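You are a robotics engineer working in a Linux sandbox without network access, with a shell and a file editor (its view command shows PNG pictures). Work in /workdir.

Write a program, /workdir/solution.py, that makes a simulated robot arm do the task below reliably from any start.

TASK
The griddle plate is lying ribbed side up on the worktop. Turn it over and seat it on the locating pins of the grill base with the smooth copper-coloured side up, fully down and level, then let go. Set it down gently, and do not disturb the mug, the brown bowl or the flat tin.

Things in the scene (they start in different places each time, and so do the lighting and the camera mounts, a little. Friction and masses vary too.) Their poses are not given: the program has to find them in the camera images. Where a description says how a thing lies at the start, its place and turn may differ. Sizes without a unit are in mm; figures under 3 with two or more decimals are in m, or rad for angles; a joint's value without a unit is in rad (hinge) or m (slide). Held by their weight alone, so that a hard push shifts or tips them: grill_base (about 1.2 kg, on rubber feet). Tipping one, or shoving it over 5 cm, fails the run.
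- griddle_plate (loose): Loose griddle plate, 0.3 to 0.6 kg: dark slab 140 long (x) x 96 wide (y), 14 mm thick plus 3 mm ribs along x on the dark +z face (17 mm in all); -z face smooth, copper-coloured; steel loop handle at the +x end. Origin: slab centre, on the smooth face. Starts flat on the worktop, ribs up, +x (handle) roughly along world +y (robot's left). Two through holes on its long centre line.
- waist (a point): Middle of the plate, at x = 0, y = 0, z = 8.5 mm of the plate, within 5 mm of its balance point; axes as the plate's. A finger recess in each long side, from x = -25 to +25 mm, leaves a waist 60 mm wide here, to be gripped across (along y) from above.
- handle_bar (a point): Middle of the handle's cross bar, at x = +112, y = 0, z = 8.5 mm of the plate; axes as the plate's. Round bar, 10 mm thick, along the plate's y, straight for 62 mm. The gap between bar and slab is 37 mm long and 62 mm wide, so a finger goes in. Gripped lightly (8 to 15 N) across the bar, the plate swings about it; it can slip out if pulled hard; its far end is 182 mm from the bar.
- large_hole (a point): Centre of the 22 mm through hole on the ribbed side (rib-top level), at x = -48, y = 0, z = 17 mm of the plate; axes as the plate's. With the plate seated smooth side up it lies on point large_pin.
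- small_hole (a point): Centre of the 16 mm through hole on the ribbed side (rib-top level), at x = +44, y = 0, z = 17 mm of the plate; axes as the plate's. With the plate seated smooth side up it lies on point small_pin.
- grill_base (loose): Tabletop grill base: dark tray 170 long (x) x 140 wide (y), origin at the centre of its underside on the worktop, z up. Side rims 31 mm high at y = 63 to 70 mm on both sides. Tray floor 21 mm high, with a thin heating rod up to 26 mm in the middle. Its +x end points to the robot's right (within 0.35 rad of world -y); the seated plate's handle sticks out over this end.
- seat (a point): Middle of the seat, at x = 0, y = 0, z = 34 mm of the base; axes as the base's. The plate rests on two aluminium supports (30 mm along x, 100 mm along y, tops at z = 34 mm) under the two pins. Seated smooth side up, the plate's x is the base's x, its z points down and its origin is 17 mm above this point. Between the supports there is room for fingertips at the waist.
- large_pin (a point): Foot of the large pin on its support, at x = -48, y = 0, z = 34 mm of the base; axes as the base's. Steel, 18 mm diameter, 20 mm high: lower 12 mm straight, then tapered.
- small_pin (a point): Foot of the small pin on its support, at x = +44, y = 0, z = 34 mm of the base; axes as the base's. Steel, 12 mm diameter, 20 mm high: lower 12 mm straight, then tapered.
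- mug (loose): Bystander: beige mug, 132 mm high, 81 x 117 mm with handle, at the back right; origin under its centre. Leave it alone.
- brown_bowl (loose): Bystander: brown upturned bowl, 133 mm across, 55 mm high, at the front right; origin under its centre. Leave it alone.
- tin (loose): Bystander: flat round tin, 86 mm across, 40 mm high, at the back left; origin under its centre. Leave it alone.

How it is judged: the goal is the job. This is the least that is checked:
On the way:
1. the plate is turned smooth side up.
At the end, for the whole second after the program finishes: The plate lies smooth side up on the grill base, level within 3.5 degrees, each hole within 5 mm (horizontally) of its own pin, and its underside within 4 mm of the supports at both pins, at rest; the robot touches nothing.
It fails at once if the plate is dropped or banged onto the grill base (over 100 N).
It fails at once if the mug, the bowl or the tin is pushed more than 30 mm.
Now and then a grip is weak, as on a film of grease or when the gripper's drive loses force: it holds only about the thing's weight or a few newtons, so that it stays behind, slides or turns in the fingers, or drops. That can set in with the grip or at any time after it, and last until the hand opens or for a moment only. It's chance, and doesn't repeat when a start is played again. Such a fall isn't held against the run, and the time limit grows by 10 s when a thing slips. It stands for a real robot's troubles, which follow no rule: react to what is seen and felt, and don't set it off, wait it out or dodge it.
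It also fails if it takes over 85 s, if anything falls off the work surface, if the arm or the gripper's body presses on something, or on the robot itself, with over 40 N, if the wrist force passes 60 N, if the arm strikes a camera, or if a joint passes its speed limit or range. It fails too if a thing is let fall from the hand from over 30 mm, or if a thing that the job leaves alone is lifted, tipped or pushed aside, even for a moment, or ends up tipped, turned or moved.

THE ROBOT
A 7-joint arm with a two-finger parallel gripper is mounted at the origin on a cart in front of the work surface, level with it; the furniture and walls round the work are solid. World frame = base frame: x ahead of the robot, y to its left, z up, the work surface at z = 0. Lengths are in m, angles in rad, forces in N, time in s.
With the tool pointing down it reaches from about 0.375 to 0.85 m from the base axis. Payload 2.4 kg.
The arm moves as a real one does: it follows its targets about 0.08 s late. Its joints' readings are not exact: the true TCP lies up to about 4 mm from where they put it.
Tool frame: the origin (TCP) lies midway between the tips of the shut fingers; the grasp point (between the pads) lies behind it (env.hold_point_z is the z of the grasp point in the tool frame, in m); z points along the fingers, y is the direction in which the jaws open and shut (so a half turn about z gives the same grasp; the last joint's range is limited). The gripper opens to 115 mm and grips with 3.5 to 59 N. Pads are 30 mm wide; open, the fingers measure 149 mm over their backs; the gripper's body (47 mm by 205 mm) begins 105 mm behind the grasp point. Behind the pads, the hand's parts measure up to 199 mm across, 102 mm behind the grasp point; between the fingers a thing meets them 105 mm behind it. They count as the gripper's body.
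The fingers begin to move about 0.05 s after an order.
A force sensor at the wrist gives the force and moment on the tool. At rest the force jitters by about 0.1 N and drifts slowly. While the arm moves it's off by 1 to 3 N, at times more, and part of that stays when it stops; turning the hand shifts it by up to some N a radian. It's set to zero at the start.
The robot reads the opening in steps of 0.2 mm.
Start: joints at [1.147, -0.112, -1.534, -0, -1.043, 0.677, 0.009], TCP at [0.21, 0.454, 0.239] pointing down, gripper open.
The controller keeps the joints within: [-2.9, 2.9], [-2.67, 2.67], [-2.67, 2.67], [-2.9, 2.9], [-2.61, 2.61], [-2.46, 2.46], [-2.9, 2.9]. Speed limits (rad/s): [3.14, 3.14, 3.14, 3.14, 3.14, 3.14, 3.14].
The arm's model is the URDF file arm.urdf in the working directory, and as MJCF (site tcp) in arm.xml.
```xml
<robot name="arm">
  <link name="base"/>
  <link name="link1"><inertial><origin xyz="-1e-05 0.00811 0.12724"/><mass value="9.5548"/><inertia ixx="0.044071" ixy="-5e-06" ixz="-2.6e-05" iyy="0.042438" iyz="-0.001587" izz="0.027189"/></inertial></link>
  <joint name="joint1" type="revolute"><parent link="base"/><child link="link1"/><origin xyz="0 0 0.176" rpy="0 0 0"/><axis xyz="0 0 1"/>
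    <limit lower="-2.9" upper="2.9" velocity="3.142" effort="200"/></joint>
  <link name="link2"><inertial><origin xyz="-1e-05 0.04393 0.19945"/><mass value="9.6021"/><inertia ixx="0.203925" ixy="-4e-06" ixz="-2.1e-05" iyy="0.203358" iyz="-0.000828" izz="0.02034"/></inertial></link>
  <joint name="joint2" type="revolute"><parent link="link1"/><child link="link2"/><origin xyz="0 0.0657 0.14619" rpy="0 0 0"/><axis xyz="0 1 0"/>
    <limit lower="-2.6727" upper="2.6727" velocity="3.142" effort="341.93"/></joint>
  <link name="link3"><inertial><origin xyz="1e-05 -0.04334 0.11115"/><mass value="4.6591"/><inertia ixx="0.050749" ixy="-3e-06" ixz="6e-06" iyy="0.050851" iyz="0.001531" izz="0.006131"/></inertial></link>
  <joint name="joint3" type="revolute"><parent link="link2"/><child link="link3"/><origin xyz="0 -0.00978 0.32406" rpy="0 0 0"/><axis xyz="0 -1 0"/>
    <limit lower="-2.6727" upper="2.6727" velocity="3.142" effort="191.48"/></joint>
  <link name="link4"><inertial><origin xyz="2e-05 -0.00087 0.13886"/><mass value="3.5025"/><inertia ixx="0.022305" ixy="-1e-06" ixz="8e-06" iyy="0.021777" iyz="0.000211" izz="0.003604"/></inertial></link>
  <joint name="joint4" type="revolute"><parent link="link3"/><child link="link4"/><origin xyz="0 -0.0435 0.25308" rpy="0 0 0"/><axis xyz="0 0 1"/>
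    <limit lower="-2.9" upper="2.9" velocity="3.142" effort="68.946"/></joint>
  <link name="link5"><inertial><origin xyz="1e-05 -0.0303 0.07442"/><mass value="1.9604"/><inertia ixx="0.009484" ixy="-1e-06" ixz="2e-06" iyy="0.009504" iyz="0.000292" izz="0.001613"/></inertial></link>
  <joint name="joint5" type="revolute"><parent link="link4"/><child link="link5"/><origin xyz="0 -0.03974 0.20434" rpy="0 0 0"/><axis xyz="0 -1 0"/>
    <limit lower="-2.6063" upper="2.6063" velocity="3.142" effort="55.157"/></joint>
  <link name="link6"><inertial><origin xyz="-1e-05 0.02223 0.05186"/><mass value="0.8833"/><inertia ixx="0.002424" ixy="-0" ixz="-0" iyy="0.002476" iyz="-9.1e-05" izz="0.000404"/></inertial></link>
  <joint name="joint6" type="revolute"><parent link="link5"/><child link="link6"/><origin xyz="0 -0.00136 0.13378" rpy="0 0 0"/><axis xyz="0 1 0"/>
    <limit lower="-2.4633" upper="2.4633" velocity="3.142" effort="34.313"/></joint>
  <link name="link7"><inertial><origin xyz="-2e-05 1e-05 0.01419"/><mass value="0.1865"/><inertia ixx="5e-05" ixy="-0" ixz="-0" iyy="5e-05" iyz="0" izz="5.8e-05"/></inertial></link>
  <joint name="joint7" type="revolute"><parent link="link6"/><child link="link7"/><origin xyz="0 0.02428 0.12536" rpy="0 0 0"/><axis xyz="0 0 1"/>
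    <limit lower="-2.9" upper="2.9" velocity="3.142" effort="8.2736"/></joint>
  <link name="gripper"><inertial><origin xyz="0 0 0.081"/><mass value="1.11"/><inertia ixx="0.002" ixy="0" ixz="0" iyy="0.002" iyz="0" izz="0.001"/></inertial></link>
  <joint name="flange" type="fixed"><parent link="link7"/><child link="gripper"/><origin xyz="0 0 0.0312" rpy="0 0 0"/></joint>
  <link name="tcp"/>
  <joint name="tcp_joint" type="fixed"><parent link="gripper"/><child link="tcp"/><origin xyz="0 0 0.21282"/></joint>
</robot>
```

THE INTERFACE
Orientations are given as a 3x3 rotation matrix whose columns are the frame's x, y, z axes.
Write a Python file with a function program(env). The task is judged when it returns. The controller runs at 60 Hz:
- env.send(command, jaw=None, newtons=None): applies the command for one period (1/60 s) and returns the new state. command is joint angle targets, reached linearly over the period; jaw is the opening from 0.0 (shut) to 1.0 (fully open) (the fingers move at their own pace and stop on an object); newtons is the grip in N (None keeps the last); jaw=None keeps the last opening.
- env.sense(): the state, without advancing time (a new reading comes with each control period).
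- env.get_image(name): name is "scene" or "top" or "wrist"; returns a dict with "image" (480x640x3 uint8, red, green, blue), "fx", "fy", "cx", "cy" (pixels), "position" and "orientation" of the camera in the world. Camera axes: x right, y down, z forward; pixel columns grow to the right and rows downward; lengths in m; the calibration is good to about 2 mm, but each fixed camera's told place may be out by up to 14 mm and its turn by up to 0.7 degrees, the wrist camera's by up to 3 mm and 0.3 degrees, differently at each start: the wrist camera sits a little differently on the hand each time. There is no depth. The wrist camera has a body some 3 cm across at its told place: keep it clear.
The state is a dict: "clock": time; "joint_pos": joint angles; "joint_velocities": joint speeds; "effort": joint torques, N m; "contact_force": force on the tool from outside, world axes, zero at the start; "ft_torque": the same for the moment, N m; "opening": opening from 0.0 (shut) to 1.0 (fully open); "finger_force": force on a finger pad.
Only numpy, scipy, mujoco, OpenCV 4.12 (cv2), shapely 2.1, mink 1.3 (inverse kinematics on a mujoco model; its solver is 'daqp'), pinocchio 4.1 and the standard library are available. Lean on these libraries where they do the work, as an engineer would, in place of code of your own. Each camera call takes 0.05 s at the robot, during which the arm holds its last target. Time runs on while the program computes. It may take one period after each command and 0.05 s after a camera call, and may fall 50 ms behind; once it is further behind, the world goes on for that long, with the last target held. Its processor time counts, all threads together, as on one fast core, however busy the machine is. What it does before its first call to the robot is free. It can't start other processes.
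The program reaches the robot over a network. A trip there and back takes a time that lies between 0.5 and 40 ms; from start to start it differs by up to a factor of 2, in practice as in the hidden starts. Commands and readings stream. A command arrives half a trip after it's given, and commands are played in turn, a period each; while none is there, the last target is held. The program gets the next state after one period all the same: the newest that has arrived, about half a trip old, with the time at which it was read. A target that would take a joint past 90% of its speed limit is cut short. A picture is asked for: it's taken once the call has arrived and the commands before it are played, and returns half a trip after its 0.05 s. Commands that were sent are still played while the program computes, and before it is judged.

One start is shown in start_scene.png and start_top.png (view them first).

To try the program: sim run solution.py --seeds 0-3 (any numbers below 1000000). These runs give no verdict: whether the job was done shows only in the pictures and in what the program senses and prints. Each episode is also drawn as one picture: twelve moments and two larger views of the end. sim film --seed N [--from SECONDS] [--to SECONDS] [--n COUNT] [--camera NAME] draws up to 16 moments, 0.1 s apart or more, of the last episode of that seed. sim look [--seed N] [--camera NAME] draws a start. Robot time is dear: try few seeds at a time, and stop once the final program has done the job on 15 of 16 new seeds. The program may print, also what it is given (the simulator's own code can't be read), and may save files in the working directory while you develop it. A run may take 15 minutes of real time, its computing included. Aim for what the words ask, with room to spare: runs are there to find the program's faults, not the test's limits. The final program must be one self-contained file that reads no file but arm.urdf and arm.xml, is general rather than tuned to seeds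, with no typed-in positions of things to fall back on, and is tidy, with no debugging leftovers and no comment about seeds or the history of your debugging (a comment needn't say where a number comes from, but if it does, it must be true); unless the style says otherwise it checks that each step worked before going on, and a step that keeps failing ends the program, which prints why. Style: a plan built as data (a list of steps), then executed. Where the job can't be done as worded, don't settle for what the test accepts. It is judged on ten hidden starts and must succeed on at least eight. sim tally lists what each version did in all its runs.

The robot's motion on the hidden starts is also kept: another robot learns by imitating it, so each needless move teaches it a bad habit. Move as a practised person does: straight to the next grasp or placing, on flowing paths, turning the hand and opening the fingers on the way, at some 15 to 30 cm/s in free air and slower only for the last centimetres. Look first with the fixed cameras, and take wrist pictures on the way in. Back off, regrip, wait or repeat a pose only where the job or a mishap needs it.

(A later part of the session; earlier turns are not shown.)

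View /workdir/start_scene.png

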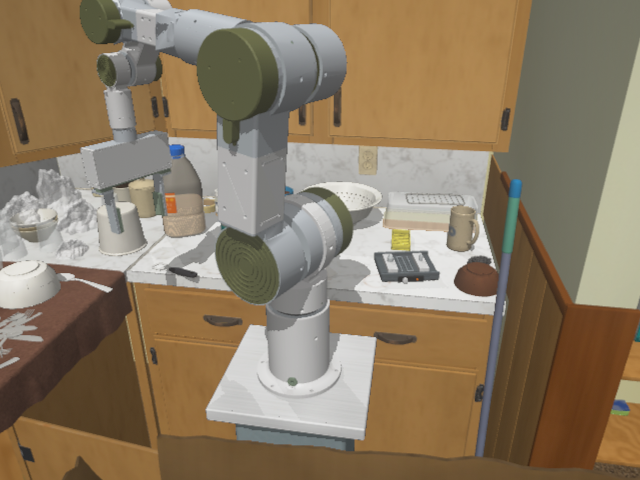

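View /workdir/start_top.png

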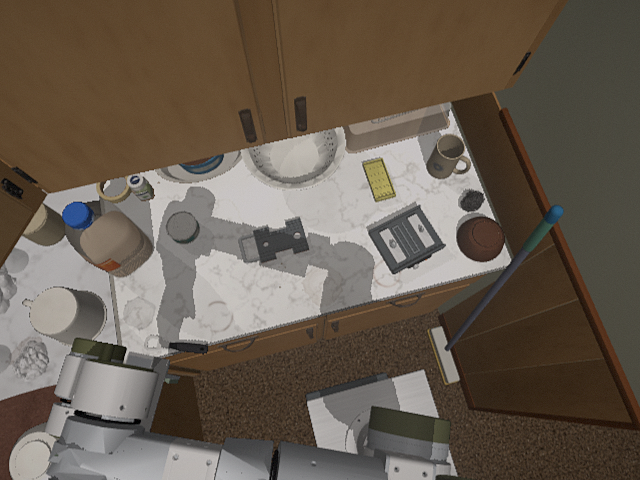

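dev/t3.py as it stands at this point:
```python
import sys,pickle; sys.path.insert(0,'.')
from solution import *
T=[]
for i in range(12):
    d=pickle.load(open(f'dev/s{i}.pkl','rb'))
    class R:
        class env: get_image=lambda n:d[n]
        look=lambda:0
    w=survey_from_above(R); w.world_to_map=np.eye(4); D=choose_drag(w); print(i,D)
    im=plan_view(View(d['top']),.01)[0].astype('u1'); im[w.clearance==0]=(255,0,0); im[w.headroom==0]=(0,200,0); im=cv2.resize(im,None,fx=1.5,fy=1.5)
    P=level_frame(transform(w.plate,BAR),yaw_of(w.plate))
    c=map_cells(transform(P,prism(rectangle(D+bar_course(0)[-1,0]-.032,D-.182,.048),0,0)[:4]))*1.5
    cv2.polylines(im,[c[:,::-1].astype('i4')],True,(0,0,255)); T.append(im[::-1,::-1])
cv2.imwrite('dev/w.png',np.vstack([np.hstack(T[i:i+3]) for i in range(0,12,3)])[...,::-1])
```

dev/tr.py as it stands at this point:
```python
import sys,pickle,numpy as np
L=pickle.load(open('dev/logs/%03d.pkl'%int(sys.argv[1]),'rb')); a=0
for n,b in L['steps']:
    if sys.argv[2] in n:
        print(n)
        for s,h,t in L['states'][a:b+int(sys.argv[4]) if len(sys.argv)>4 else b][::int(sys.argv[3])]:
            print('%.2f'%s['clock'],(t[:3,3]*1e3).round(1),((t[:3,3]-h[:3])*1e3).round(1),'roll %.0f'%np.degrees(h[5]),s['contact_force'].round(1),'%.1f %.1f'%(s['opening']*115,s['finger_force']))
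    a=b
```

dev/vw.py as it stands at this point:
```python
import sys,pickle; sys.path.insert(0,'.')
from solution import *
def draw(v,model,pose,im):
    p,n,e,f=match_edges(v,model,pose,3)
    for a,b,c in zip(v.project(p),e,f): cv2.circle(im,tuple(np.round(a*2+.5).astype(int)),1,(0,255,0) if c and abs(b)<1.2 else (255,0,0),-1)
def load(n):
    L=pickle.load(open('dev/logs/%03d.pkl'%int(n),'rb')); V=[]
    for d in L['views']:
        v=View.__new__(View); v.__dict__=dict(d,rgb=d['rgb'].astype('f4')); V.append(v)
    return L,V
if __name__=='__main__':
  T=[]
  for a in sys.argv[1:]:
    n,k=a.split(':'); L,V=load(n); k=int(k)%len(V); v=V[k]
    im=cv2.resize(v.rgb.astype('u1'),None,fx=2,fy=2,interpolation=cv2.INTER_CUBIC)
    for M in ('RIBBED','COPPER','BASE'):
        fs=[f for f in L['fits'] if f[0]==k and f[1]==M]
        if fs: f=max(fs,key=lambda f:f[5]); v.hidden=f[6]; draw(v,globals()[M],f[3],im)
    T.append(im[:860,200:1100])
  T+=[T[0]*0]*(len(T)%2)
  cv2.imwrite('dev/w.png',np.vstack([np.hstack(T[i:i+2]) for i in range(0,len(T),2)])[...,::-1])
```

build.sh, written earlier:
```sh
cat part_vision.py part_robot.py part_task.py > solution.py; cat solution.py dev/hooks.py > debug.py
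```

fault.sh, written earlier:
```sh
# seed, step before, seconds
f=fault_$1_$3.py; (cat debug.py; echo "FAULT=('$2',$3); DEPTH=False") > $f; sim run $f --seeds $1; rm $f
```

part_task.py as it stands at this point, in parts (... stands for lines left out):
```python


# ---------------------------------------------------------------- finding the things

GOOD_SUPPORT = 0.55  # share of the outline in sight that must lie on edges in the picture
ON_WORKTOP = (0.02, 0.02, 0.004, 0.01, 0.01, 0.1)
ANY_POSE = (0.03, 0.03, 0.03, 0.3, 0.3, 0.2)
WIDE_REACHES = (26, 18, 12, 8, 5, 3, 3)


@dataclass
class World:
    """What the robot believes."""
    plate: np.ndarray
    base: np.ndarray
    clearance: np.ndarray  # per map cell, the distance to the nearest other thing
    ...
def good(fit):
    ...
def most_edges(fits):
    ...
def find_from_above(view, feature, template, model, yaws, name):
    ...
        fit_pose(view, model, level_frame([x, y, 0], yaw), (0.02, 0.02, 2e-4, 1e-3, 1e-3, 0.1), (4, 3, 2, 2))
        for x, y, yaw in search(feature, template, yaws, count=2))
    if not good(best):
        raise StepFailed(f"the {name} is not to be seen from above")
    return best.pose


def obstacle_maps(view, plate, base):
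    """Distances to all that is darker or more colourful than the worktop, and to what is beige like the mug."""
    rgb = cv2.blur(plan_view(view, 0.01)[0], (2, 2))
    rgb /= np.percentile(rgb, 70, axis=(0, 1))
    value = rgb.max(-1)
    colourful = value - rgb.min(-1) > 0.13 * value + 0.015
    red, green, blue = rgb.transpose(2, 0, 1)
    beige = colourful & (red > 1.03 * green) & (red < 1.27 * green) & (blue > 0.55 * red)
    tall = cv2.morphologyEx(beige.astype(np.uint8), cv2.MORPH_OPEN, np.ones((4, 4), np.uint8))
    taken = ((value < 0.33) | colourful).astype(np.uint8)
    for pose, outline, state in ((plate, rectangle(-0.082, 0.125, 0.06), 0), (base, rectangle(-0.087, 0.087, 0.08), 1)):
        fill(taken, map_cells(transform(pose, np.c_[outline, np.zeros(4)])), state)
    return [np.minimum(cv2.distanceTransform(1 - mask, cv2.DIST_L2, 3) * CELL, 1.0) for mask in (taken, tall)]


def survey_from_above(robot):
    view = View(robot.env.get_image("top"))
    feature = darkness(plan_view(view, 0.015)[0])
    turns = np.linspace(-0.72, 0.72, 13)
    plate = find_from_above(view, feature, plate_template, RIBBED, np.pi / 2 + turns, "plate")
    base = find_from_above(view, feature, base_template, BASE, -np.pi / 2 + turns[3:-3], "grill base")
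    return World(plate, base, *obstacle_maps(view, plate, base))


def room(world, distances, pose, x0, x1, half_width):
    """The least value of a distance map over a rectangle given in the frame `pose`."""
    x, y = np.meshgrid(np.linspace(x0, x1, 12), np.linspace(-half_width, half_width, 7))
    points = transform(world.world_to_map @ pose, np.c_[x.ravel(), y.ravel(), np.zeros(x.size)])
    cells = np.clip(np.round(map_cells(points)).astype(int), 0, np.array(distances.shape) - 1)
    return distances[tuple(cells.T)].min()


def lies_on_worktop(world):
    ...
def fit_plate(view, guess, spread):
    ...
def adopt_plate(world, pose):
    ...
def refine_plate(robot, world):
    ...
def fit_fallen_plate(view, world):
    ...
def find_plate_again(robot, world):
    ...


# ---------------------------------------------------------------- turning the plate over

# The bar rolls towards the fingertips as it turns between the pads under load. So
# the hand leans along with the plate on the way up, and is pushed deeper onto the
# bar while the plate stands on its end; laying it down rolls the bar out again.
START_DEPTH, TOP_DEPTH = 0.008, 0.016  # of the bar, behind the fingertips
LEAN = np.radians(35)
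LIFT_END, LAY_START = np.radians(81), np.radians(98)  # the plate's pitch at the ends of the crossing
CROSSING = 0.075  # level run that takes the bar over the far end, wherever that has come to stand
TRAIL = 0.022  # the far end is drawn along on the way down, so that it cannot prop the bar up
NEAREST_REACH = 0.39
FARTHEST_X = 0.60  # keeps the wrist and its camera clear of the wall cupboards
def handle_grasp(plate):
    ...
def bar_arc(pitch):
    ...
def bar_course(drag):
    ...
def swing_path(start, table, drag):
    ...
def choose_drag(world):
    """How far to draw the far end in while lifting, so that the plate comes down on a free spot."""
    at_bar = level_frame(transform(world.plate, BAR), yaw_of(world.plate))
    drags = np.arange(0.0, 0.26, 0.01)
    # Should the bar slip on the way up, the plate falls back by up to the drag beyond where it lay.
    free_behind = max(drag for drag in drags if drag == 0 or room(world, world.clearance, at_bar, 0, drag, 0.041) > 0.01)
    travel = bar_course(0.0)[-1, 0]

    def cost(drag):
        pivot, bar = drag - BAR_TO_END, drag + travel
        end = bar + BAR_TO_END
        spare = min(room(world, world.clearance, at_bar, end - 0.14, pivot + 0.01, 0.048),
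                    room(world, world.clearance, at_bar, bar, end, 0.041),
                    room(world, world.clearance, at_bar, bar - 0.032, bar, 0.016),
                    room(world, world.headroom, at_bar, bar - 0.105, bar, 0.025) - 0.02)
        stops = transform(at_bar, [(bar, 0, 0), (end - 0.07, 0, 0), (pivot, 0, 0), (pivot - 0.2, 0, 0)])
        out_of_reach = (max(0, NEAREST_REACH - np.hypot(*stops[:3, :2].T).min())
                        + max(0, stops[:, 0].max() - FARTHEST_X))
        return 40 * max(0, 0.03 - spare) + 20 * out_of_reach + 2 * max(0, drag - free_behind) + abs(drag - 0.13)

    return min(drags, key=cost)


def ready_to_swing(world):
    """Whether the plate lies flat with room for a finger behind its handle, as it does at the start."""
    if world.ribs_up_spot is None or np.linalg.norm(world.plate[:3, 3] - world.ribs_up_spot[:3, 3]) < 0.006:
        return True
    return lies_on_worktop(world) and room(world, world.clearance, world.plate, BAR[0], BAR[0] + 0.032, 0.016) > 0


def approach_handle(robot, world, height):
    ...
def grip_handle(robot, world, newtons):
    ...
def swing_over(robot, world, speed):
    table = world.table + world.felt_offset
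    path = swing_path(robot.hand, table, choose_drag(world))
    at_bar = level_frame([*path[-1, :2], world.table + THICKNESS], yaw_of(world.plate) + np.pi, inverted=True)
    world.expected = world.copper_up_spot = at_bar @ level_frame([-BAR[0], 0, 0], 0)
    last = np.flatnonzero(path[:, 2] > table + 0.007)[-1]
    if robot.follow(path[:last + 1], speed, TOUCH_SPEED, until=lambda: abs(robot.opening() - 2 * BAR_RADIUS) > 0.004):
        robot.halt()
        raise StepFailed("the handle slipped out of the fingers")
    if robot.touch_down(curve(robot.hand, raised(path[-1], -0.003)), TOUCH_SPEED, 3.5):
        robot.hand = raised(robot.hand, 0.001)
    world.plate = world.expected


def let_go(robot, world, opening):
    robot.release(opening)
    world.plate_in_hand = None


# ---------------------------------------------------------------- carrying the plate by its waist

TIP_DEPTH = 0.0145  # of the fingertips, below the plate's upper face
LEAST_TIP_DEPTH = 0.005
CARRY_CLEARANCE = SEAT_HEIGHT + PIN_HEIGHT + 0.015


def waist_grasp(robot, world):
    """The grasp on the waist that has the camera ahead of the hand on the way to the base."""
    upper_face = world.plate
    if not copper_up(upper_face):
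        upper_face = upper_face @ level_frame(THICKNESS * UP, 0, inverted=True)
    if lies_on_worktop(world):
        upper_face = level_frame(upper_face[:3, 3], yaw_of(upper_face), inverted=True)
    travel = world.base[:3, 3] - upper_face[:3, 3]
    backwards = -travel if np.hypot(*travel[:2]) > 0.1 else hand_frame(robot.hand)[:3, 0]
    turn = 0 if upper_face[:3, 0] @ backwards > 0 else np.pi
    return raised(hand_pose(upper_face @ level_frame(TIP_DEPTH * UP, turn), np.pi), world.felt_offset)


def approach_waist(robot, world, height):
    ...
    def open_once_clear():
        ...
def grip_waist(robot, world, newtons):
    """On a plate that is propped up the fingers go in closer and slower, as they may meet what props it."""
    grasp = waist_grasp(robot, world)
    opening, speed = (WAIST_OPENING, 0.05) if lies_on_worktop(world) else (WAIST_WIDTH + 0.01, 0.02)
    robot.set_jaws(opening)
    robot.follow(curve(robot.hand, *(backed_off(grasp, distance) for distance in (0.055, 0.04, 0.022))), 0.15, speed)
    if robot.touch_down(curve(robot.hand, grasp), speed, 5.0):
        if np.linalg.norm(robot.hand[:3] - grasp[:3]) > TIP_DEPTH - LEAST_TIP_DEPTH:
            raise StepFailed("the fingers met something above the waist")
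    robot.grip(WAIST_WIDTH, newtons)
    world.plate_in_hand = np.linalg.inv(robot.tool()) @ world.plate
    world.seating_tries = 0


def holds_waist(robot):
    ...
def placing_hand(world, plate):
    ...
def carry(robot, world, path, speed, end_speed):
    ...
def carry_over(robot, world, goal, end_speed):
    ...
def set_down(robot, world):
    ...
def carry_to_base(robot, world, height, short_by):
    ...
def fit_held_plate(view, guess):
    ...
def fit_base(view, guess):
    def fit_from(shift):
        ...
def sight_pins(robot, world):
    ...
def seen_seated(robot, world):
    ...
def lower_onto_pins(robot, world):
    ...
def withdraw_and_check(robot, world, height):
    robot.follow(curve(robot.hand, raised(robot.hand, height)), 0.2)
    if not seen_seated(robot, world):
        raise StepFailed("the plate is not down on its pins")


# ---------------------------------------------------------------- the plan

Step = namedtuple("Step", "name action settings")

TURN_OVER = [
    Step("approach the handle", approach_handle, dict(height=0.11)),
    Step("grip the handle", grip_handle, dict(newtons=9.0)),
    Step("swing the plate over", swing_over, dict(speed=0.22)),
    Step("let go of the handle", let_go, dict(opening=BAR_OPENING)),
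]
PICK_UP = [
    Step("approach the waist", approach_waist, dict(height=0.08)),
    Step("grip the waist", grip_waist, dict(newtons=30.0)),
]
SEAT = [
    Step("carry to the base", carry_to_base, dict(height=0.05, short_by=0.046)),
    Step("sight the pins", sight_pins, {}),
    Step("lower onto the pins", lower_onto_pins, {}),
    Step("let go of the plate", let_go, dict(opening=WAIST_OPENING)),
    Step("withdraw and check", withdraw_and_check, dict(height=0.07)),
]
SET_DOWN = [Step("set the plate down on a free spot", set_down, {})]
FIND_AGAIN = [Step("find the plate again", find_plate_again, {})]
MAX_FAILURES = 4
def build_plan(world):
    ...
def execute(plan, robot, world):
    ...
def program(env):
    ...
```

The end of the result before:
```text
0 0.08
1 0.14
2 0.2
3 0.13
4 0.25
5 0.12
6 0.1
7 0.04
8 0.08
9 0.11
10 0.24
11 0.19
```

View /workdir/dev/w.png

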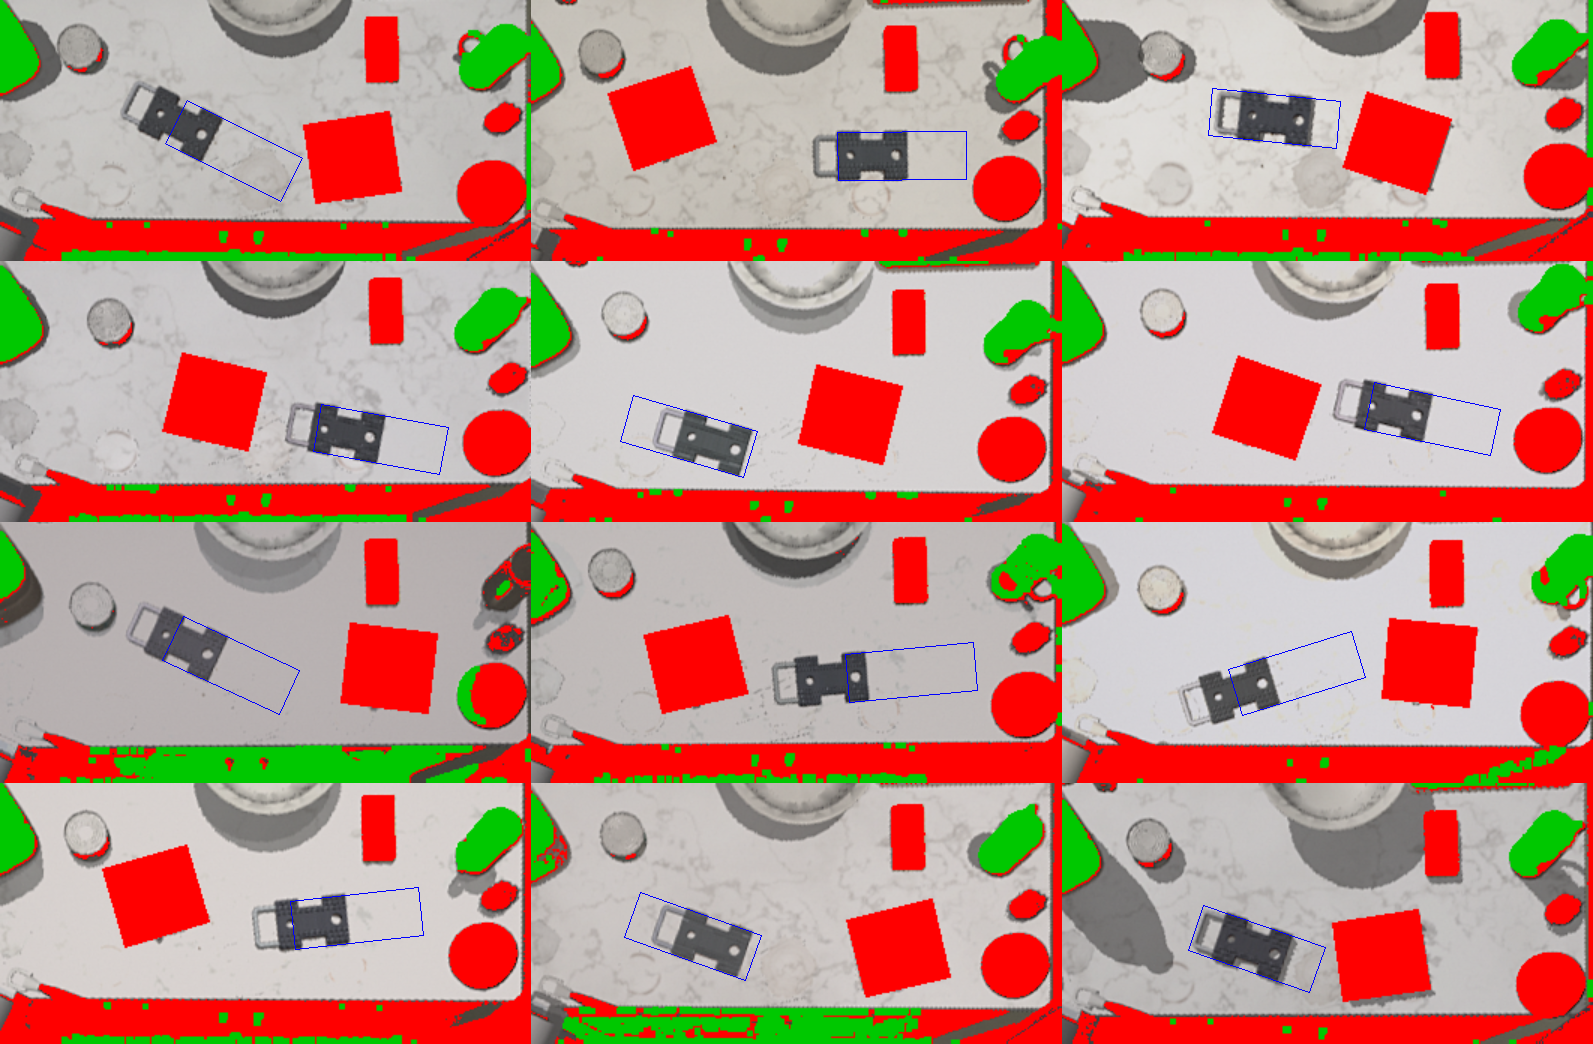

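```bash
cd /workdir; python - <<'E'
s=open('part_task.py').read()
a=s.index('def obstacle_maps');b=s.index('def survey_from_above')
s=s[:a]+'''def obstacle_maps(view, plate, base):
    """Distances to all that is as dark as the plate or coloured, and to the part of that at the back."""
    def region(pose, outline):
        mask = np.zeros((len(MAP_X), len(MAP_Y)), np.uint8)
        fill(mask, map_cells(transform(pose, np.c_[outline, np.zeros(len(outline))])), 1)
        return mask > 0

    rgb = cv2.blur(plan_view(view, 0.01)[0], (2, 2))
    rgb /= np.percentile(rgb, 70, axis=(0, 1))
    value = rgb.max(-1)
    things = (value < np.median(value[region(plate, SLAB)]) + 0.03) | (value - rgb.min(-1) > 0.13 * value + 0.015)
    things &= ~region(plate, rectangle(-0.082, 0.125, 0.06))
    on_base = region(base, rectangle(-0.087, 0.087, 0.08))
    masks = things | on_base, things & ~region(base, rectangle(-0.1, 0.1, 0.1)) & (MAP_X[:, None] > BACK_FROM_X)
    return [np.minimum(cv2.distanceTransform((~mask).astype(np.uint8), cv2.DIST_L2, 3) * CELL, 1.0) for mask in masks]


'''+s[b:]
s=s.replace("WIDE_REACHES = (26, 18, 12, 8, 5, 3, 3)\n","WIDE_REACHES = (26, 18, 12, 8, 5, 3, 3)\nBACK_FROM_X = 0.58  # things beyond this, such as the mug, are taken to be tall\n")
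s=s.replace("0.025) - 0.02)","0.025) - 0.005)")
open('part_task.py','w').write(s)
E
sh build.sh; python dev/t3.py | tr '\n' ';'; sh fault.sh 9 "sight the pins" 0.05; sh fault.sh 5 "grip the handle" 1.1; sh fault.sh 10 "grip the waist" 1.1
```

View /workdir/dev/w.png

```text
0 0.08;1 0.14;2 0.2;3 0.13;4 0.21;5 0.12;6 0.03;7 0.04;8 0.08;9 0.1;10 0.13;11 0.19;seed 9: ran (32.27 s, 1.32 s of it while the program computed)
  peaks (forces smoothed over 0.04 s; joint_speed as a share of its limit): {'wrist_N': 16.78, 'joint_speed': 0.64}
  printed:
      2.9 approach the handle  Fmax  3.6 open 28.0  [R d[-11.9  -3.8   2.4] yaw0.019 tilt0.002 0.87 150]
      4.7 grip the handle      Fmax 11.2 open  9.6 table 2.4 felt -0.9
       drag 0.1
      8.8 swing the plate over Fmax 17.2 open  9.6 tipz 0.2
      9.0 let go of the handle Fmax 11.4 open 21.2 
     10.9 approach the waist   Fmax 19.2 open 81.9  [C d[-0.7  0.3  0.5] yaw0.011 tilt0.003 0.99 197]
     12.4 grip the waist       Fmax  2.9 open 59.6 
     14.6 carry to the base    Fmax  8.7 open 59.6 
     14.7 sight the pins       Fmax  4.9 open 59.6  [C d[ 0.7 -0.3  0.7] yaw-0.002 tilt0.008 1.00 90] [B d[1.1 1.5 0.8] yaw-0.001 tilt0.001 1.00 164]
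       INJECT [569. 203.  88.]
     15.3 lower onto the pins  Fmax  5.8 open 50.2 
    15.3 s: 'lower onto the pins' failed: the plate slipped out of the fingers.
     16.6 find the plate again Fmax  3.7 open 81.9  [C d[-6.  13.8 48.6] yaw0.134 tilt0.620 0.88 144]
     17.8 approach the waist   Fmax  3.2 open 81.9  [C d[-1.  -0.8 -0.4] yaw0.005 tilt0.631 0.99 195]
     19.0 grip the waist       Fmax  8.4 open 69.9 
    19.0 s: 'grip the waist' failed: the fingers met something above the waist.
     20.6 find the plate again Fmax 18.4 open 69.9  [C d[-9.4 -1.7 49.3] yaw-0.005 tilt0.623 0.92 180]
     21.7 approach the waist   Fmax  3.6 open 81.9  [C d[-0.5 -0.2 -1.1] yaw0.002 tilt0.634 1.00 197]
     22.9 grip the waist       Fmax  9.2 open 69.9 
    22.9 s: 'grip the waist' failed: the fingers met something above the waist.
     24.5 find the plate again Fmax 18.6 open 69.9  [C d[-0.   0.   0.1] yaw0.000 tilt0.624 0.93 181]
     25.8 approach the waist   Fmax  3.7 open 81.9  [C d[-0.5 -0.2 -1.1] yaw0.003 tilt0.635 0.99 196]
     27.0 grip the waist       Fmax  9.7 open 69.9 
    27.0 s: 'grip the waist' failed: the fingers met something above the waist.
     28.5 find the plate again Fmax 19.8 open 69.9  [C d[-9.4 -1.7 49.4] yaw-0.003 tilt0.623 0.95 185]
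     29.7 approach the waist   Fmax  2.8 open 81.9  [C d[-0.5 -0.2 -1.1] yaw0.003 tilt0.637 1.00 197]
     30.9 grip the waist       Fmax  7.9 open 69.9 
    30.9 s: 'grip the waist' failed: the fingers met something above the waist.
    Giving up: 'grip the waist' keeps failing.
    log 9
seed 9 drawn, picture: /workdir/pics/film_24_9.png
1 run
seed 5: ran (40.87 s, 1.48 s of it while the program computed)
  peaks (forces smoothed over 0.04 s; joint_speed as a share of its limit): {'wrist_N': 16.47, 'joint_speed': 0.57}
  printed:
      3.1 approach the handle  Fmax  4.7 open 28.0  [R d[6.7 0.6 1.2] yaw0.020 tilt0.001 0.88 165]
      4.8 grip the handle      Fmax 13.0 open  9.8 table 1.2 felt 0.4
       drag 0.12
       INJECT [526.  -2. 128.]
      6.4 swing the plate over Fmax  8.1 open  3.5 tipz 172.6
    6.4 s: 'swing the plate over' failed: the handle slipped out of the fingers.
      8.1 find the plate again Fmax 12.9 open 28.0  [R d[ -0.5   0.3 -14.2] yaw-0.004 tilt0.156 0.99 198]
     10.1 approach the waist   Fmax  3.7 open 81.9  [R d[-0.3  2.7  0.5] yaw-0.000 tilt0.155 0.95 189]
     12.1 grip the waist       Fmax  3.0 open 59.6 
     12.6 set the plate down on a free spot Fmax  5.4 open 52.0 
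    12.6 s: 'set the plate down on a free spot' failed: the plate slipped out of the fingers.
     14.4 find the plate again Fmax  3.6 open 81.9  [R d[-0.1  3.3 10.1] yaw-0.004 tilt0.155 0.93 186]
     15.7 approach the waist   Fmax  3.6 open 81.9  [R d[0.6 0.2 1. ] yaw0.001 tilt0.155 0.96 192]
     17.8 grip the waist       Fmax  2.9 open 59.6 
     21.1 set the plate down on a free spot Fmax  9.9 open 59.6 
     22.8 find the plate again Fmax  9.9 open 81.9  [R d[ 0.2  2.2 -0.3] yaw-0.001 tilt0.008 0.99 211]
     24.8 approach the handle  Fmax  3.9 open 28.0  [R d[ 2.  -3.7  0.2] yaw-0.000 tilt0.006 0.88 165]
     26.5 grip the handle      Fmax 13.4 open  9.8 table 1.2 felt 0.4
       drag 0.12
     30.6 swing the plate over Fmax 18.6 open  9.6 tipz 0.1
     30.8 let go of the handle Fmax 10.8 open 20.1 
     32.7 approach the waist   Fmax 24.9 open 81.9  [C d[-1.9  2.5 -0.7] yaw0.003 tilt0.001 1.00 195]
     34.2 grip the waist       Fmax  2.7 open 59.6 
     36.1 carry to the base    Fmax  7.9 open 59.6 
     36.2 sight the pins       Fmax  6.0 open 59.6  [C d[ 0.2 -0.3  0.6] yaw-0.001 tilt0.006 0.99 89] [B d[0.3 4.9 0. ] yaw-0.004 tilt0.000 1.00 168]
     38.3 lower onto the pins  Fmax  6.1 open 59.6 err [0.1 0.2 0.3] F [-0.4 -0.7  8. ]
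     38.5 let go of the plate  Fmax  8.7 open 74.0 
     39.4 withdraw and check   Fmax  3.8 open 81.9  [C d[0.1 0.5 1.1] yaw0.002 tilt0.003 0.97 192]
    The plate is seated, copper side up.
    log 10
seed 5 drawn, picture: /workdir/pics/film_25_5.png
1 run
seed 10: ran (23.7 s, 0.42 s of it while the program computed)
  peaks (forces smoothed over 0.04 s; joint_speed as a share of its limit): {'wrist_N': 16.03, 'joint_speed': 0.58}
  printed:
      2.5 approach the handle  Fmax  3.2 open 28.0  [R d[-0.3 -0.9  0.8] yaw0.017 tilt0.002 0.87 160]
      4.1 grip the handle      Fmax 16.7 open  9.6 table 0.8 felt 0.9
       drag 0.13
      8.2 swing the plate over Fmax 17.4 open  9.6 tipz -0.2
      8.4 let go of the handle Fmax 14.4 open 20.1 
     10.4 approach the waist   Fmax 17.8 open 81.9  [C d[ 1.5  1.3 -0.5] yaw0.013 tilt0.002 0.99 195]
     11.9 grip the waist       Fmax  5.5 open 59.6 
       INJECT [467.  83.  92.]
     13.5 carry to the base    Fmax  7.0 open 51.3 
    13.5 s: 'carry to the base' failed: the plate slipped out of the fingers.
     15.0 find the plate again Fmax  6.6 open 81.9  [C d[ 1.1  0.  -0.2] yaw-0.014 tilt0.016 1.00 121]
     16.1 approach the waist   Fmax  4.2 open 81.9  [C d[ 1.  -0.5 -0.5] yaw0.001 tilt0.012 0.99 195]
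     17.6 grip the waist       Fmax  5.9 open 59.6 
     19.1 carry to the base    Fmax  7.5 open 59.6 
     19.2 sight the pins       Fmax  4.1 open 59.6  [C d[1.2 0.2 0.7] yaw-0.000 tilt0.007 1.00 90] [B d[-0.7 -0.4  0.1] yaw0.000 tilt0.000 1.00 114]
     21.1 lower onto the pins  Fmax  6.1 open 59.6 err [ 0.1 -0.3  0.7] F [-3.   0.4  8.9]
     21.4 let go of the plate  Fmax 11.3 open 74.0 
     22.3 withdraw and check   Fmax  4.3 open 81.9  [C d[-0.1 -0.4  0.8] yaw0.003 tilt0.008 0.97 189]
    The plate is seated, copper side up.
    log 11
seed 10 drawn, picture: /workdir/pics/film_26_10.png
1 run
```

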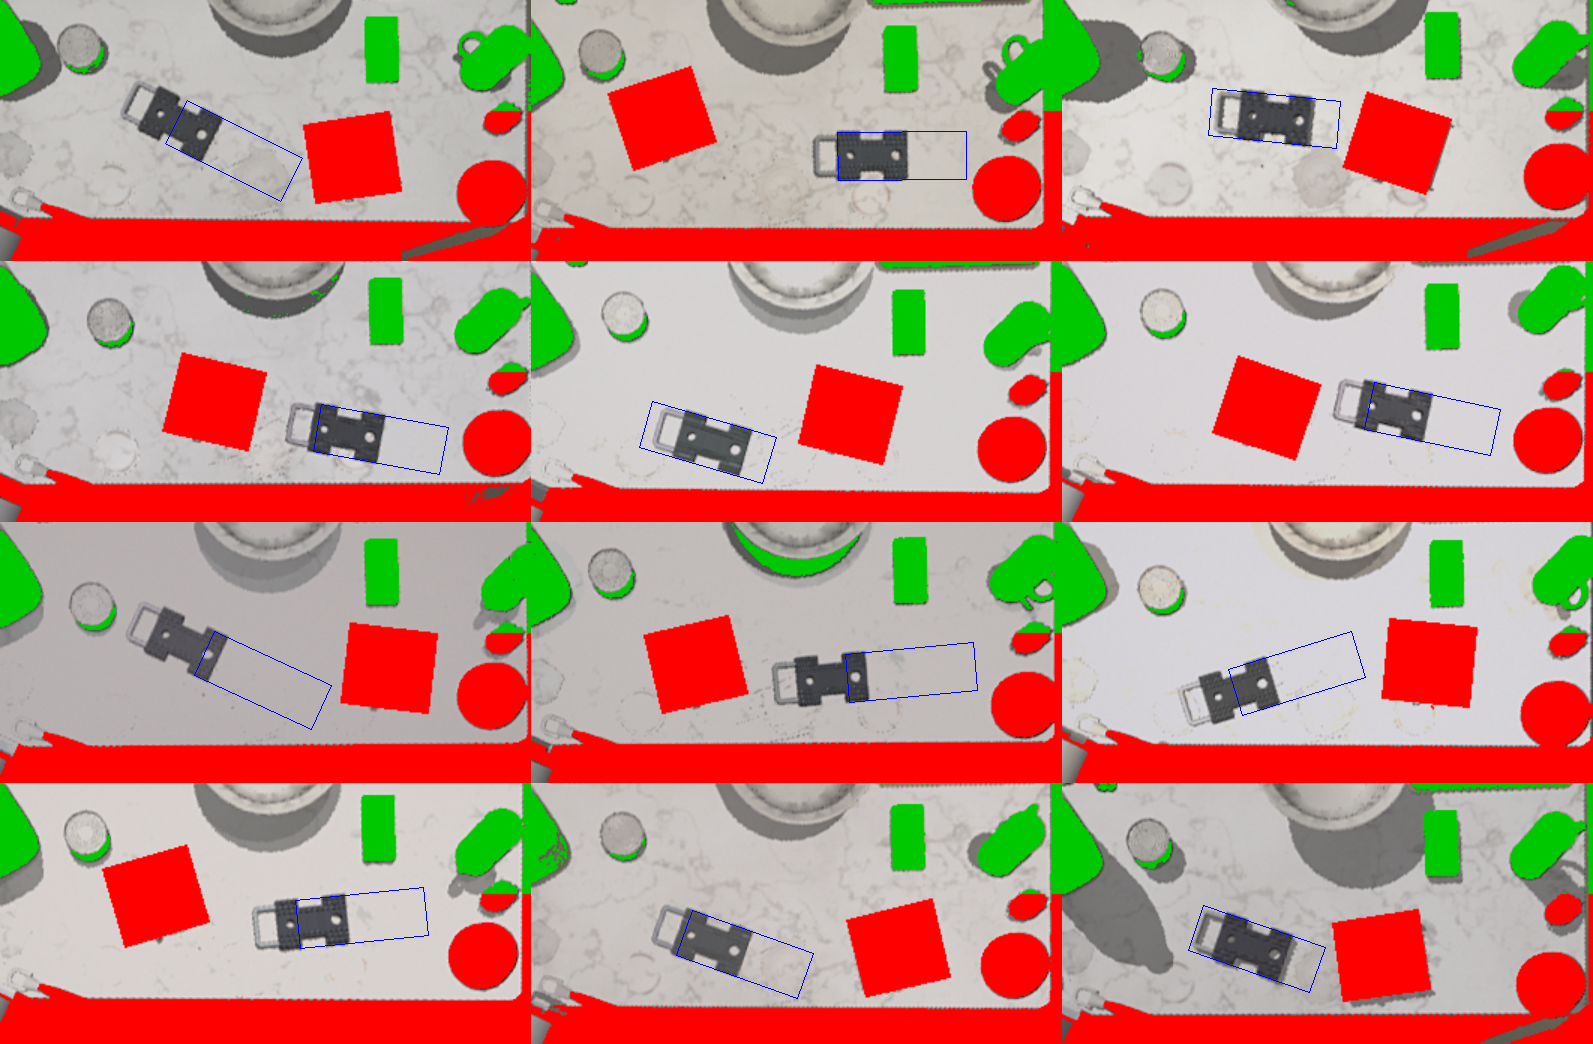

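```bash
cd /workdir; python dev/tr.py 10 "let go of the handle" 2 40; python dev/tr.py 9 "grip the waist" 3 20| tail -16; python - <<'E'
import sys; sys.path.insert(0,'dev')
from vw import *
L,V=load(9); P=[f for f in L['fits'] if f[1]=='COPPER' and f[5]>190][-1][3]; B=[f for f in L['fits'] if f[1]=='BASE'][-1][3]
Q=np.linalg.inv(B)@P; print(Q.round(3)); print((transform(Q,[(0,30,0),(0,-30,0),(0,30,14),(0,-30,14),(0,45,14),(0,-45,14)]/np.float64(1000))*1e3).round())
a=[b for n,b in L['steps'] if n=='grip the waist'][-1]; T=L['states'][a-1][2]; print(transform(np.linalg.inv(P),T[:3,3]))
print((transform(np.linalg.inv(B)@T,[(x,y,0) for x in(-.015,.015) for y in (-.046,-.035,.035,.046)])*1e3).round())
E
```

```text
let go of the handle
30.58 [ 477.8 -277.6    1.7] [ 0.1 -0.  -1. ] roll 0 [0.9 0.2 4.9] 9.6 9.0
30.62 [ 477.7 -277.6    1.7] [ 0. -0. -1.] roll 0 [0.3 0.2 5.5] 9.6 9.0
30.65 [ 477.7 -277.6    1.6] [ 0.1 -0.  -1. ] roll 0 [-0.2  0.5  6.9] 9.6 9.4
30.68 [ 477.7 -277.9    1.6] [ 0.  -0.4 -1.1] roll 0 [-0.5 -1.3 10.7] 10.5 6.2
30.72 [ 478.1 -278.4    1.7] [ 0.4 -0.8 -1. ] roll 0 [ 1.5 -1.7  7.2] 13.1 3.8
30.75 [ 478.2 -279.1    1.8] [ 0.5 -1.6 -0.9] roll 0 [ 1.5 -3.6  0.7] 16.4 0.0
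30.78 [ 478.3 -279.3    1.7] [ 0.6 -1.8 -0.9] roll 0 [ 0.3 -6.6  3.4] 20.1 1.9
30.82 [ 478.6 -278.1    1.8] [ 0.9 -0.5 -1.1] roll 0 [3.9 1.8 1.6] 23.8 0.0
30.85 [ 478.4 -278.5    1.8] [ 0.7 -0.9 -1.4] roll 0 [ 1.2 -3.6  0.4] 26.0 0.0
30.88 [ 478.5 -278.1    1.7] [ 0.8 -0.5 -2.2] roll 0 [1.8 0.4 5.3] 26.9 2.8
30.92 [ 478.4 -278.4    1.7] [ 0.7 -0.8 -3.3] roll 0 [ 1.6 -1.1  0.5] 27.5 0.0
30.95 [ 478.3 -278.5    1.7] [ 0.6 -0.9 -5. ] roll 0 [ 1.5 -2.   1.7] 27.7 1.0
30.98 [ 478.3 -278.5    1.7] [ 0.6 -1.  -7.4] roll 0 [ 1.5 -2.2  5.1] 28.0 3.0
31.02 [ 478.3 -278.6    1.7] [  0.6  -1.  -10.4] roll 0 [ 2.1 -2.6  2.9] 28.0 2.0
31.05 [ 477.6 -277.9    1.9] [ -0.1  -0.3 -13.8] roll 0 [ 3.1 -1.4 -1. ] 28.0 0.0
31.08 [ 475.2 -276.3    2.6] [ -2.5   1.2 -17.3] roll 0 [ 0.8 -0.5 -1.5] 28.0 0.0
31.12 [ 473.2 -275.1    4.5] [ -4.5   2.5 -20.1] roll 0 [-0.2 -0.1 -1.6] 28.0 0.0
31.15 [ 472.5 -274.9    7.8] [ -5.2   2.7 -21.7] roll 0 [ 0.7 -0.1 -0.8] 28.0 0.0
31.18 [ 473.3 -275.4   12.5] [ -4.4   2.1 -21.9] roll 0 [ 1.5 -1.1 -1.8] 28.0 0.0
31.22 [ 474.8 -276.2   18.1] [ -2.9   1.4 -20.8] roll 0 [ 0.8 -3.  -2. ] 28.0 0.0
31.25 [ 476.3 -276.9   24.3] [ -1.4   0.7 -18.7] roll 0 [ 1.1 -1.8 -1.3] 28.0 0.0
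31.28 [ 477.4 -277.6   30.5] [ -0.2  -0.  -16.1] roll 0 [ 2.5 -1.6 -0.4] 28.0 0.0
31.32 [ 478.3 -278.2   36.4] [  0.6  -0.7 -13.5] roll 0 [ 3.2 -1.5  0.2] 28.0 0.0
31.35 [ 478.8 -278.6   41.6] [  1.1  -1.3 -11.2] roll 0 [ 3.3 -1.4  1. ] 28.0 0.0
31.38 [ 479.2 -278.7   46.1] [ 1.3 -2.1 -9.4] roll 0 [ 2.8 -1.8 -0.1] 28.0 0.0
31.42 [ 479.2 -278.6   49.8] [ 1.2 -3.  -8.3] roll 0 [ 2.   0.2 -0.1] 28.0 0.0
31.45 [ 478.9 -278.5   52.8] [ 0.6 -4.2 -7.5] roll 0 [ 1.9 -1.1  0.1] 28.0 0.0
30.10 [545.9 188.   94.9] [-5.5 -5.8 15.7] roll 36 [-0.7  1.5  0.3] 70.1 0.0
30.15 [548.7 190.3  88.9] [-4.4 -5.1 12.9] roll 36 [0.5 0.8 1.7] 70.1 0.0
30.20 [549.1 192.6  81.8] [-5.1 -3.9  7.9] roll 36 [0.1 0.9 0.5] 69.9 0.0
30.25 [548.7 194.8  76.1] [-6.1 -2.2  3.3] roll 36 [-0.3  1.3 -0.8] 69.9 0.0
30.30 [550.2 196.2  73.4] [-5.1 -1.2  1.4] roll 36 [ 0.6  0.9 -0.8] 69.9 0.0
30.35 [552.5 196.5  72.7] [-3.2 -1.3  1.5] roll 36 [ 0.6  0.2 -1. ] 69.9 0.0
30.40 [554.3 196.9  72.8] [-1.8 -1.3  2.3] roll 36 [-0.1 -0.4 -0.1] 69.9 0.0
30.45 [555.5 197.4  72.6] [-1.  -1.3  2.9] roll 36 [-0.6  0.   0.6] 69.9 0.0
30.50 [556.2 197.8  71.9] [-0.7 -1.3  3.1] roll 36 [-0.6  0.6  0.4] 69.9 0.0
30.55 [556.5 198.3  70.8] [-0.8 -1.2  2.8] roll 36 [-0.7 -0.2 -0.2] 69.9 0.0
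30.60 [556.8 198.8  69.7] [-1.  -1.1  2.5] roll 36 [-0.3  0.1  0. ] 69.9 0.0
30.65 [557.2 199.3  68.7] [-1.  -1.1  2.3] roll 36 [-0.6  1.   0. ] 69.9 0.0
30.70 [557.7 199.7  67.7] [-1.  -1.   2.1] roll 36 [-1.   0.6 -0.2] 69.9 0.0
30.75 [558.1 200.1  66.8] [-0.9 -1.   2. ] roll 36 [-0.5  0.5  0.2] 69.9 0.0
30.80 [558.5 200.6  65.8] [-1.  -0.9  1.9] roll 36 [-0.3  0.3  0.5] 69.9 0.0
30.85 [559. 201.  65.] [-1.  -0.9  1.8] roll 36 [-1.4 -0.2  1.8] 69.9 0.8
[[ 0.943  0.204 -0.264  0.044]
 [ 0.319 -0.784  0.533 -0.014]
 [-0.098 -0.586 -0.804  0.065]
 [ 0.     0.     0.     1.   ]]
[[ 50. -37.  47.]
 [ 38.  10.  82.]
 [ 47. -30.  36.]
 [ 35.  17.  71.]
 [ 50. -41.  27.]
 [ 31.  29.  80.]]
[0.00010992 0.00063071 0.00351126]
[[ 20.  19.  90.]
 [ 22.  10.  83.]
 [ 37. -44.  42.]
 [ 39. -53.  36.]
 [ 48.  29.  87.]
 [ 51.  20.  80.]
 [ 65. -35.  39.]
 [ 67. -44.  33.]]
```

```bash
cd /workdir; python - <<'E'
s=open('part_task.py').read()
s=s.replace('''    return raised(hand_pose(upper_face @ level_frame(TIP_DEPTH * UP, turn), np.pi), world.felt_offset)
''','''    grasp = hand_pose(upper_face @ level_frame(TIP_DEPTH / 2 * UP, turn), np.pi)
    # Where the plate leans sideways the hand leans less, which lets the lower finger past what props it.
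    eased = np.sign(grasp[5]) * np.clip(abs(grasp[5]) - 0.2, 0, 0.19)
    grasp[5] -= eased
    return raised(backed_off(grasp, -TIP_DEPTH / 2 - WAIST_WIDTH / 2 * abs(eased)), world.felt_offset)
''').replace("LEAST_TIP_DEPTH = 0.005","LEAST_TIP_DEPTH = 0.002").replace("(WAIST_WIDTH + 0.01, 0.02)","(WAIST_WIDTH + 0.012, 0.02)").replace("(0.055, 0.04, 0.022)","(0.055, 0.04, 0.024)")
s=s.replace("0.008, 0.016  #","0.008, 0.015  #")
s=s.replace("curve(robot.hand, raised(path[-1], -0.003))","curve(robot.hand, np.r_[path[-1, :2], table + 0.001, path[-1, 3:]])").replace("table + 0.007)","table + 0.008)")
s=s.replace("np.median(value[region(plate, SLAB)]) + 0.03","0.95 * np.median(value[region(plate, SLAB)])")
s=s.replace('''def room(world, distances, pose, x0, x1, half_width):
    """The least value of a distance map over a rectangle given in the frame `pose`."""''','''def room(world, distances, pose, x0, x1, half_width):
    """The values of a distance map over a rectangle given in the frame `pose`."""''').replace("    return distances[tuple(cells.T)].min()","    return distances[tuple(cells.T)]")
s=s.replace("0.016) > 0\n","0.016).min() > 0\n")
a=s.index("    free_behind = ");b=s.index("    return min(drags")
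s=s[:a]+'''    free_behind = max(drag * (room(world, world.clearance, at_bar, 0, drag, 0.041).min() > 0.01) for drag in drags)
    travel = bar_course(0.0)[-1, 0]

    def cost(drag):
        pivot, bar = drag - BAR_TO_END, drag + travel
        end = bar + BAR_TO_END
        slab, handle, finger = (end - 0.14, pivot + 0.01, 0.048), (bar, end, 0.041), (bar - 0.032, bar, 0.016)
        spare = [room(world, world.clearance, at_bar, *part) for part in (slab, handle, finger)]
        spare.append(room(world, world.headroom, at_bar, bar - 0.105, bar, 0.03))
        crowding = np.maximum(0, 0.03 - np.concatenate(spare))
        stops = transform(at_bar, [(bar, 0, 0), (end - 0.07, 0, 0), (pivot, 0, 0), (pivot - 0.2, 0, 0)])
        out_of_reach = (max(0, NEAREST_REACH - np.hypot(*stops[:3, :2].T).min())
                        + max(0, stops[:, 0].max() - FARTHEST_X))
        return (40 * crowding.max() + 100 * crowding.mean() + 20 * out_of_reach
                + 2 * max(0, drag - free_behind) + abs(drag - 0.13))

'''+s[b:]
open('part_task.py','w').write(s)
E
sh build.sh; python dev/t3.py | tr '\n' ';'; sh fault.sh 9 "sight the pins" 0.05; sim run debug.py --seeds 12-15
```

```text
0 0.08;1 0.14;2 0.2;3 0.13;4 0.21;5 0.12;6 0.03;7 0.04;8 0.08;9 0.09;10 0.13;11 0.19;seed 9: stopped at 20.67 s: the arm or the gripper's body pressed on something with over 40 N (arm wrist1 on wall_cabinet_c2) (20.67 s, 0.41 s of it while the program computed)
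  peaks (forces smoothed over 0.04 s; joint_speed as a share of its limit): {'wrist_N': 23.67, 'joint_speed': 0.53}
  printed:
      2.9 approach the handle  Fmax  3.6 open 28.0  [R d[-11.9  -3.7   2.4] yaw0.019 tilt0.002 0.87 150]
      4.7 grip the handle      Fmax 14.9 open  9.6 table 2.4 felt -1.0
       drag 0.09
      8.7 swing the plate over Fmax 16.7 open  9.6 tipz 2.2
      8.9 let go of the handle Fmax  2.4 open 21.2 
     10.9 approach the waist   Fmax  4.7 open 81.9  [C d[-0.8  0.6  0.4] yaw0.010 tilt0.003 1.00 198]
     12.4 grip the waist       Fmax  3.2 open 59.6 
     14.7 carry to the base    Fmax  8.2 open 59.6 
     14.8 sight the pins       Fmax  4.5 open 59.6  [C d[ 0.7 -0.5  0.7] yaw-0.004 tilt0.009 1.00 90] [B d[1.1 1.5 0.8] yaw-0.001 tilt0.001 1.00 163]
       INJECT [569. 203.  88.]
     15.3 lower onto the pins  Fmax  5.7 open 50.2 
    15.3 s: 'lower onto the pins' failed: the plate slipped out of the fingers.
     16.6 find the plate again Fmax  3.5 open 81.9  [C d[-0.   0.   0.2] yaw0.000 tilt0.622 0.88 143]
     17.7 approach the waist   Fmax  2.8 open 81.9  [C d[-0.9 -1.  -0.4] yaw0.004 tilt0.634 0.98 195]
     19.5 grip the waist       Fmax 27.9 open 60.5 
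    log 12
seed 9 drawn, picture: /workdir/pics/film_27_9.png
1 run
seed 12: ran (19.4 s, 0.14 s of it while the program computed)
  peaks (forces smoothed over 0.04 s; joint_speed as a share of its limit): {'wrist_N': 18.02, 'joint_speed': 0.45}
  printed:
      3.1 approach the handle  Fmax  3.9 open 28.0  [R d[ 2.8 -7.1  3.3] yaw0.020 tilt0.001 0.88 167]
      4.9 grip the handle      Fmax 15.0 open  9.6 table 3.3 felt -1.7
       drag 0.09
      9.0 swing the plate over Fmax 19.5 open  9.6 tipz 2.3 barz 12.4 [C d[-0.9  0.2  2.2] yaw0.001 tilt0.024 0.90 101]
      9.3 let go of the handle Fmax  2.5 open 20.1 
     11.2 approach the waist   Fmax  3.4 open 81.9  [C d[-2.2  0.8  0.2] yaw0.000 tilt0.003 1.00 195]
     12.7 grip the waist       Fmax  3.8 open 59.6 
     14.8 carry to the base    Fmax  8.5 open 59.6 
     14.9 sight the pins       Fmax  5.1 open 59.6  [C d[-0.3 -1.  -2.8] yaw-0.002 tilt0.013 0.99 89] [B d[-0.3  1.5  0.6] yaw-0.003 tilt0.000 1.00 166]
     16.9 lower onto the pins  Fmax 10.9 open 59.6 err [0.1 0.5 1.3] F [-1.1  0.8 15.6]
     17.2 let go of the plate  Fmax 13.2 open 74.0 
     18.1 withdraw and check   Fmax  3.4 open 81.9  [C d[-0.2  1.   1.2] yaw0.002 tilt0.004 0.99 194]
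    The plate is seated, copper side up.
    log 14
seed 13: ran (20.27 s, 0.16 s of it while the program computed)
  peaks (forces smoothed over 0.04 s; joint_speed as a share of its limit): {'wrist_N': 10.2, 'joint_speed': 0.45}
  printed:
      3.3 approach the handle  Fmax  4.4 open 28.0  [R d[-12.5  -5.8   4.1] yaw0.015 tilt0.002 0.85 153]
      5.2 grip the handle      Fmax 11.8 open  9.6 table 4.1 felt -2.5
       drag 0.2
      9.4 swing the plate over Fmax 11.4 open  9.6 tipz 3.2 barz 10.4 [C d[-0.5 -1.7 -0.3] yaw0.001 tilt0.024 0.89 103]
      9.6 let go of the handle Fmax  6.1 open 20.1 
     11.5 approach the waist   Fmax  3.4 open 81.9  [C d[ 1.4  0.3 -0.9] yaw-0.001 tilt0.002 1.00 198]
     13.0 grip the waist       Fmax  5.8 open 59.6 
     15.8 carry to the base    Fmax  7.7 open 59.6 
     15.9 sight the pins       Fmax  3.9 open 59.6  [C d[ 0.1 -1.   0.4] yaw-0.002 tilt0.008 0.93 81] [B d[ 2.9 -2.9  0.3] yaw0.001 tilt0.001 1.00 162]
     17.8 lower onto the pins  Fmax  5.4 open 59.6 err [-0.   0.3  0.1] F [ 0.9 -0.6  8.4]
     18.0 let go of the plate  Fmax  4.6 open 74.0 
     18.9 withdraw and check   Fmax  3.7 open 81.9  [C d[0.4 1.  0.6] yaw0.001 tilt0.009 0.98 194]
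    The plate is seated, copper side up.
    log 13
seed 14: ran (19.53 s, 0.28 s of it while the program computed)
  peaks (forces smoothed over 0.04 s; joint_speed as a share of its limit): {'wrist_N': 18.03, 'joint_speed': 0.45}
  printed:
      3.1 approach the handle  Fmax  3.5 open 28.0  [R d[ -1.5 -13.4   2.5] yaw0.002 tilt0.003 0.76 142]
      5.0 grip the handle      Fmax 12.8 open  9.6 table 2.5 felt -1.0
       drag 0.13
      9.1 swing the plate over Fmax 20.9 open  9.6 tipz 2.2 barz 12.0 [C d[0.9 0.  1.3] yaw0.008 tilt0.024 0.87 100]
      9.3 let go of the handle Fmax  3.1 open 20.1 
     11.2 approach the waist   Fmax  3.2 open 81.9  [C d[ 2.4 -0.6 -0.2] yaw0.006 tilt0.001 1.00 200]
     12.7 grip the waist       Fmax  2.4 open 59.6 
     15.1 carry to the base    Fmax  8.2 open 59.6 
     15.2 sight the pins       Fmax  3.9 open 59.6  [C d[0.4 0.1 1.4] yaw-0.001 tilt0.003 0.98 88] [B d[ 2.5 -1.7  0.5] yaw-0.001 tilt0.001 0.98 160]
     17.1 lower onto the pins  Fmax  6.0 open 59.6 err [-0.   0.3  1.1] F [ 0.6 -0.6  9.4]
     17.3 let go of the plate  Fmax  5.0 open 74.0 
     18.2 withdraw and check   Fmax  3.3 open 81.9  [C d[-0.4  0.1  0.8] yaw0.003 tilt0.006 0.98 194]
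    The plate is seated, copper side up.
    log 15
seed 15: ran (18.71 s, 0.1 s of it while the program computed)
  peaks (forces smoothed over 0.04 s; joint_speed as a share of its limit): {'wrist_N': 16.56, 'joint_speed': 0.44}
  printed:
      2.9 approach the handle  Fmax  4.0 open 28.0  [R d[-0.2 -3.6  0.6] yaw0.011 tilt0.007 0.89 166]
      4.5 grip the handle      Fmax 14.4 open  9.6 table 0.6 felt 1.0
       drag 0.08
      8.7 swing the plate over Fmax 18.7 open  9.6 tipz 2.1 barz 20.4 [C d[0.2 3.3 6.4] yaw0.005 tilt0.053 0.88 96]
      8.9 let go of the handle Fmax  1.9 open 21.2 
     10.8 approach the waist   Fmax  3.6 open 81.9  [C d[-3.3  0.8  2.8] yaw0.011 tilt0.006 1.00 195]
     12.3 grip the waist       Fmax  2.5 open 59.6 
     14.4 carry to the base    Fmax  7.3 open 59.6 
     14.5 sight the pins       Fmax  3.0 open 59.6  [B d[ 9.2 10.8  0.9] yaw-0.006 tilt0.000 0.80 132]
     16.2 lower onto the pins  Fmax 10.4 open 59.6 err [-0.1  0.4  4.3] F [-1.6 -1.3 13.5] [C d[-0.  -0.1  4.2] yaw0.000 tilt0.011 0.98 88]
     16.5 let go of the plate  Fmax 10.4 open 75.1 
     17.4 withdraw and check   Fmax  3.1 open 81.9  [C d[-0.5 -0.4  3.9] yaw0.001 tilt0.005 0.98 189]
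    The plate is seated, copper side up.
    log 16
seed 12 drawn, picture: /workdir/pics/film_31_12.png
seed 13 drawn, picture: /workdir/pics/film_31_13.png
seed 14 drawn, picture: /workdir/pics/film_31_14.png
seed 15 drawn, picture: /workdir/pics/film_31_15.png
4 run
```

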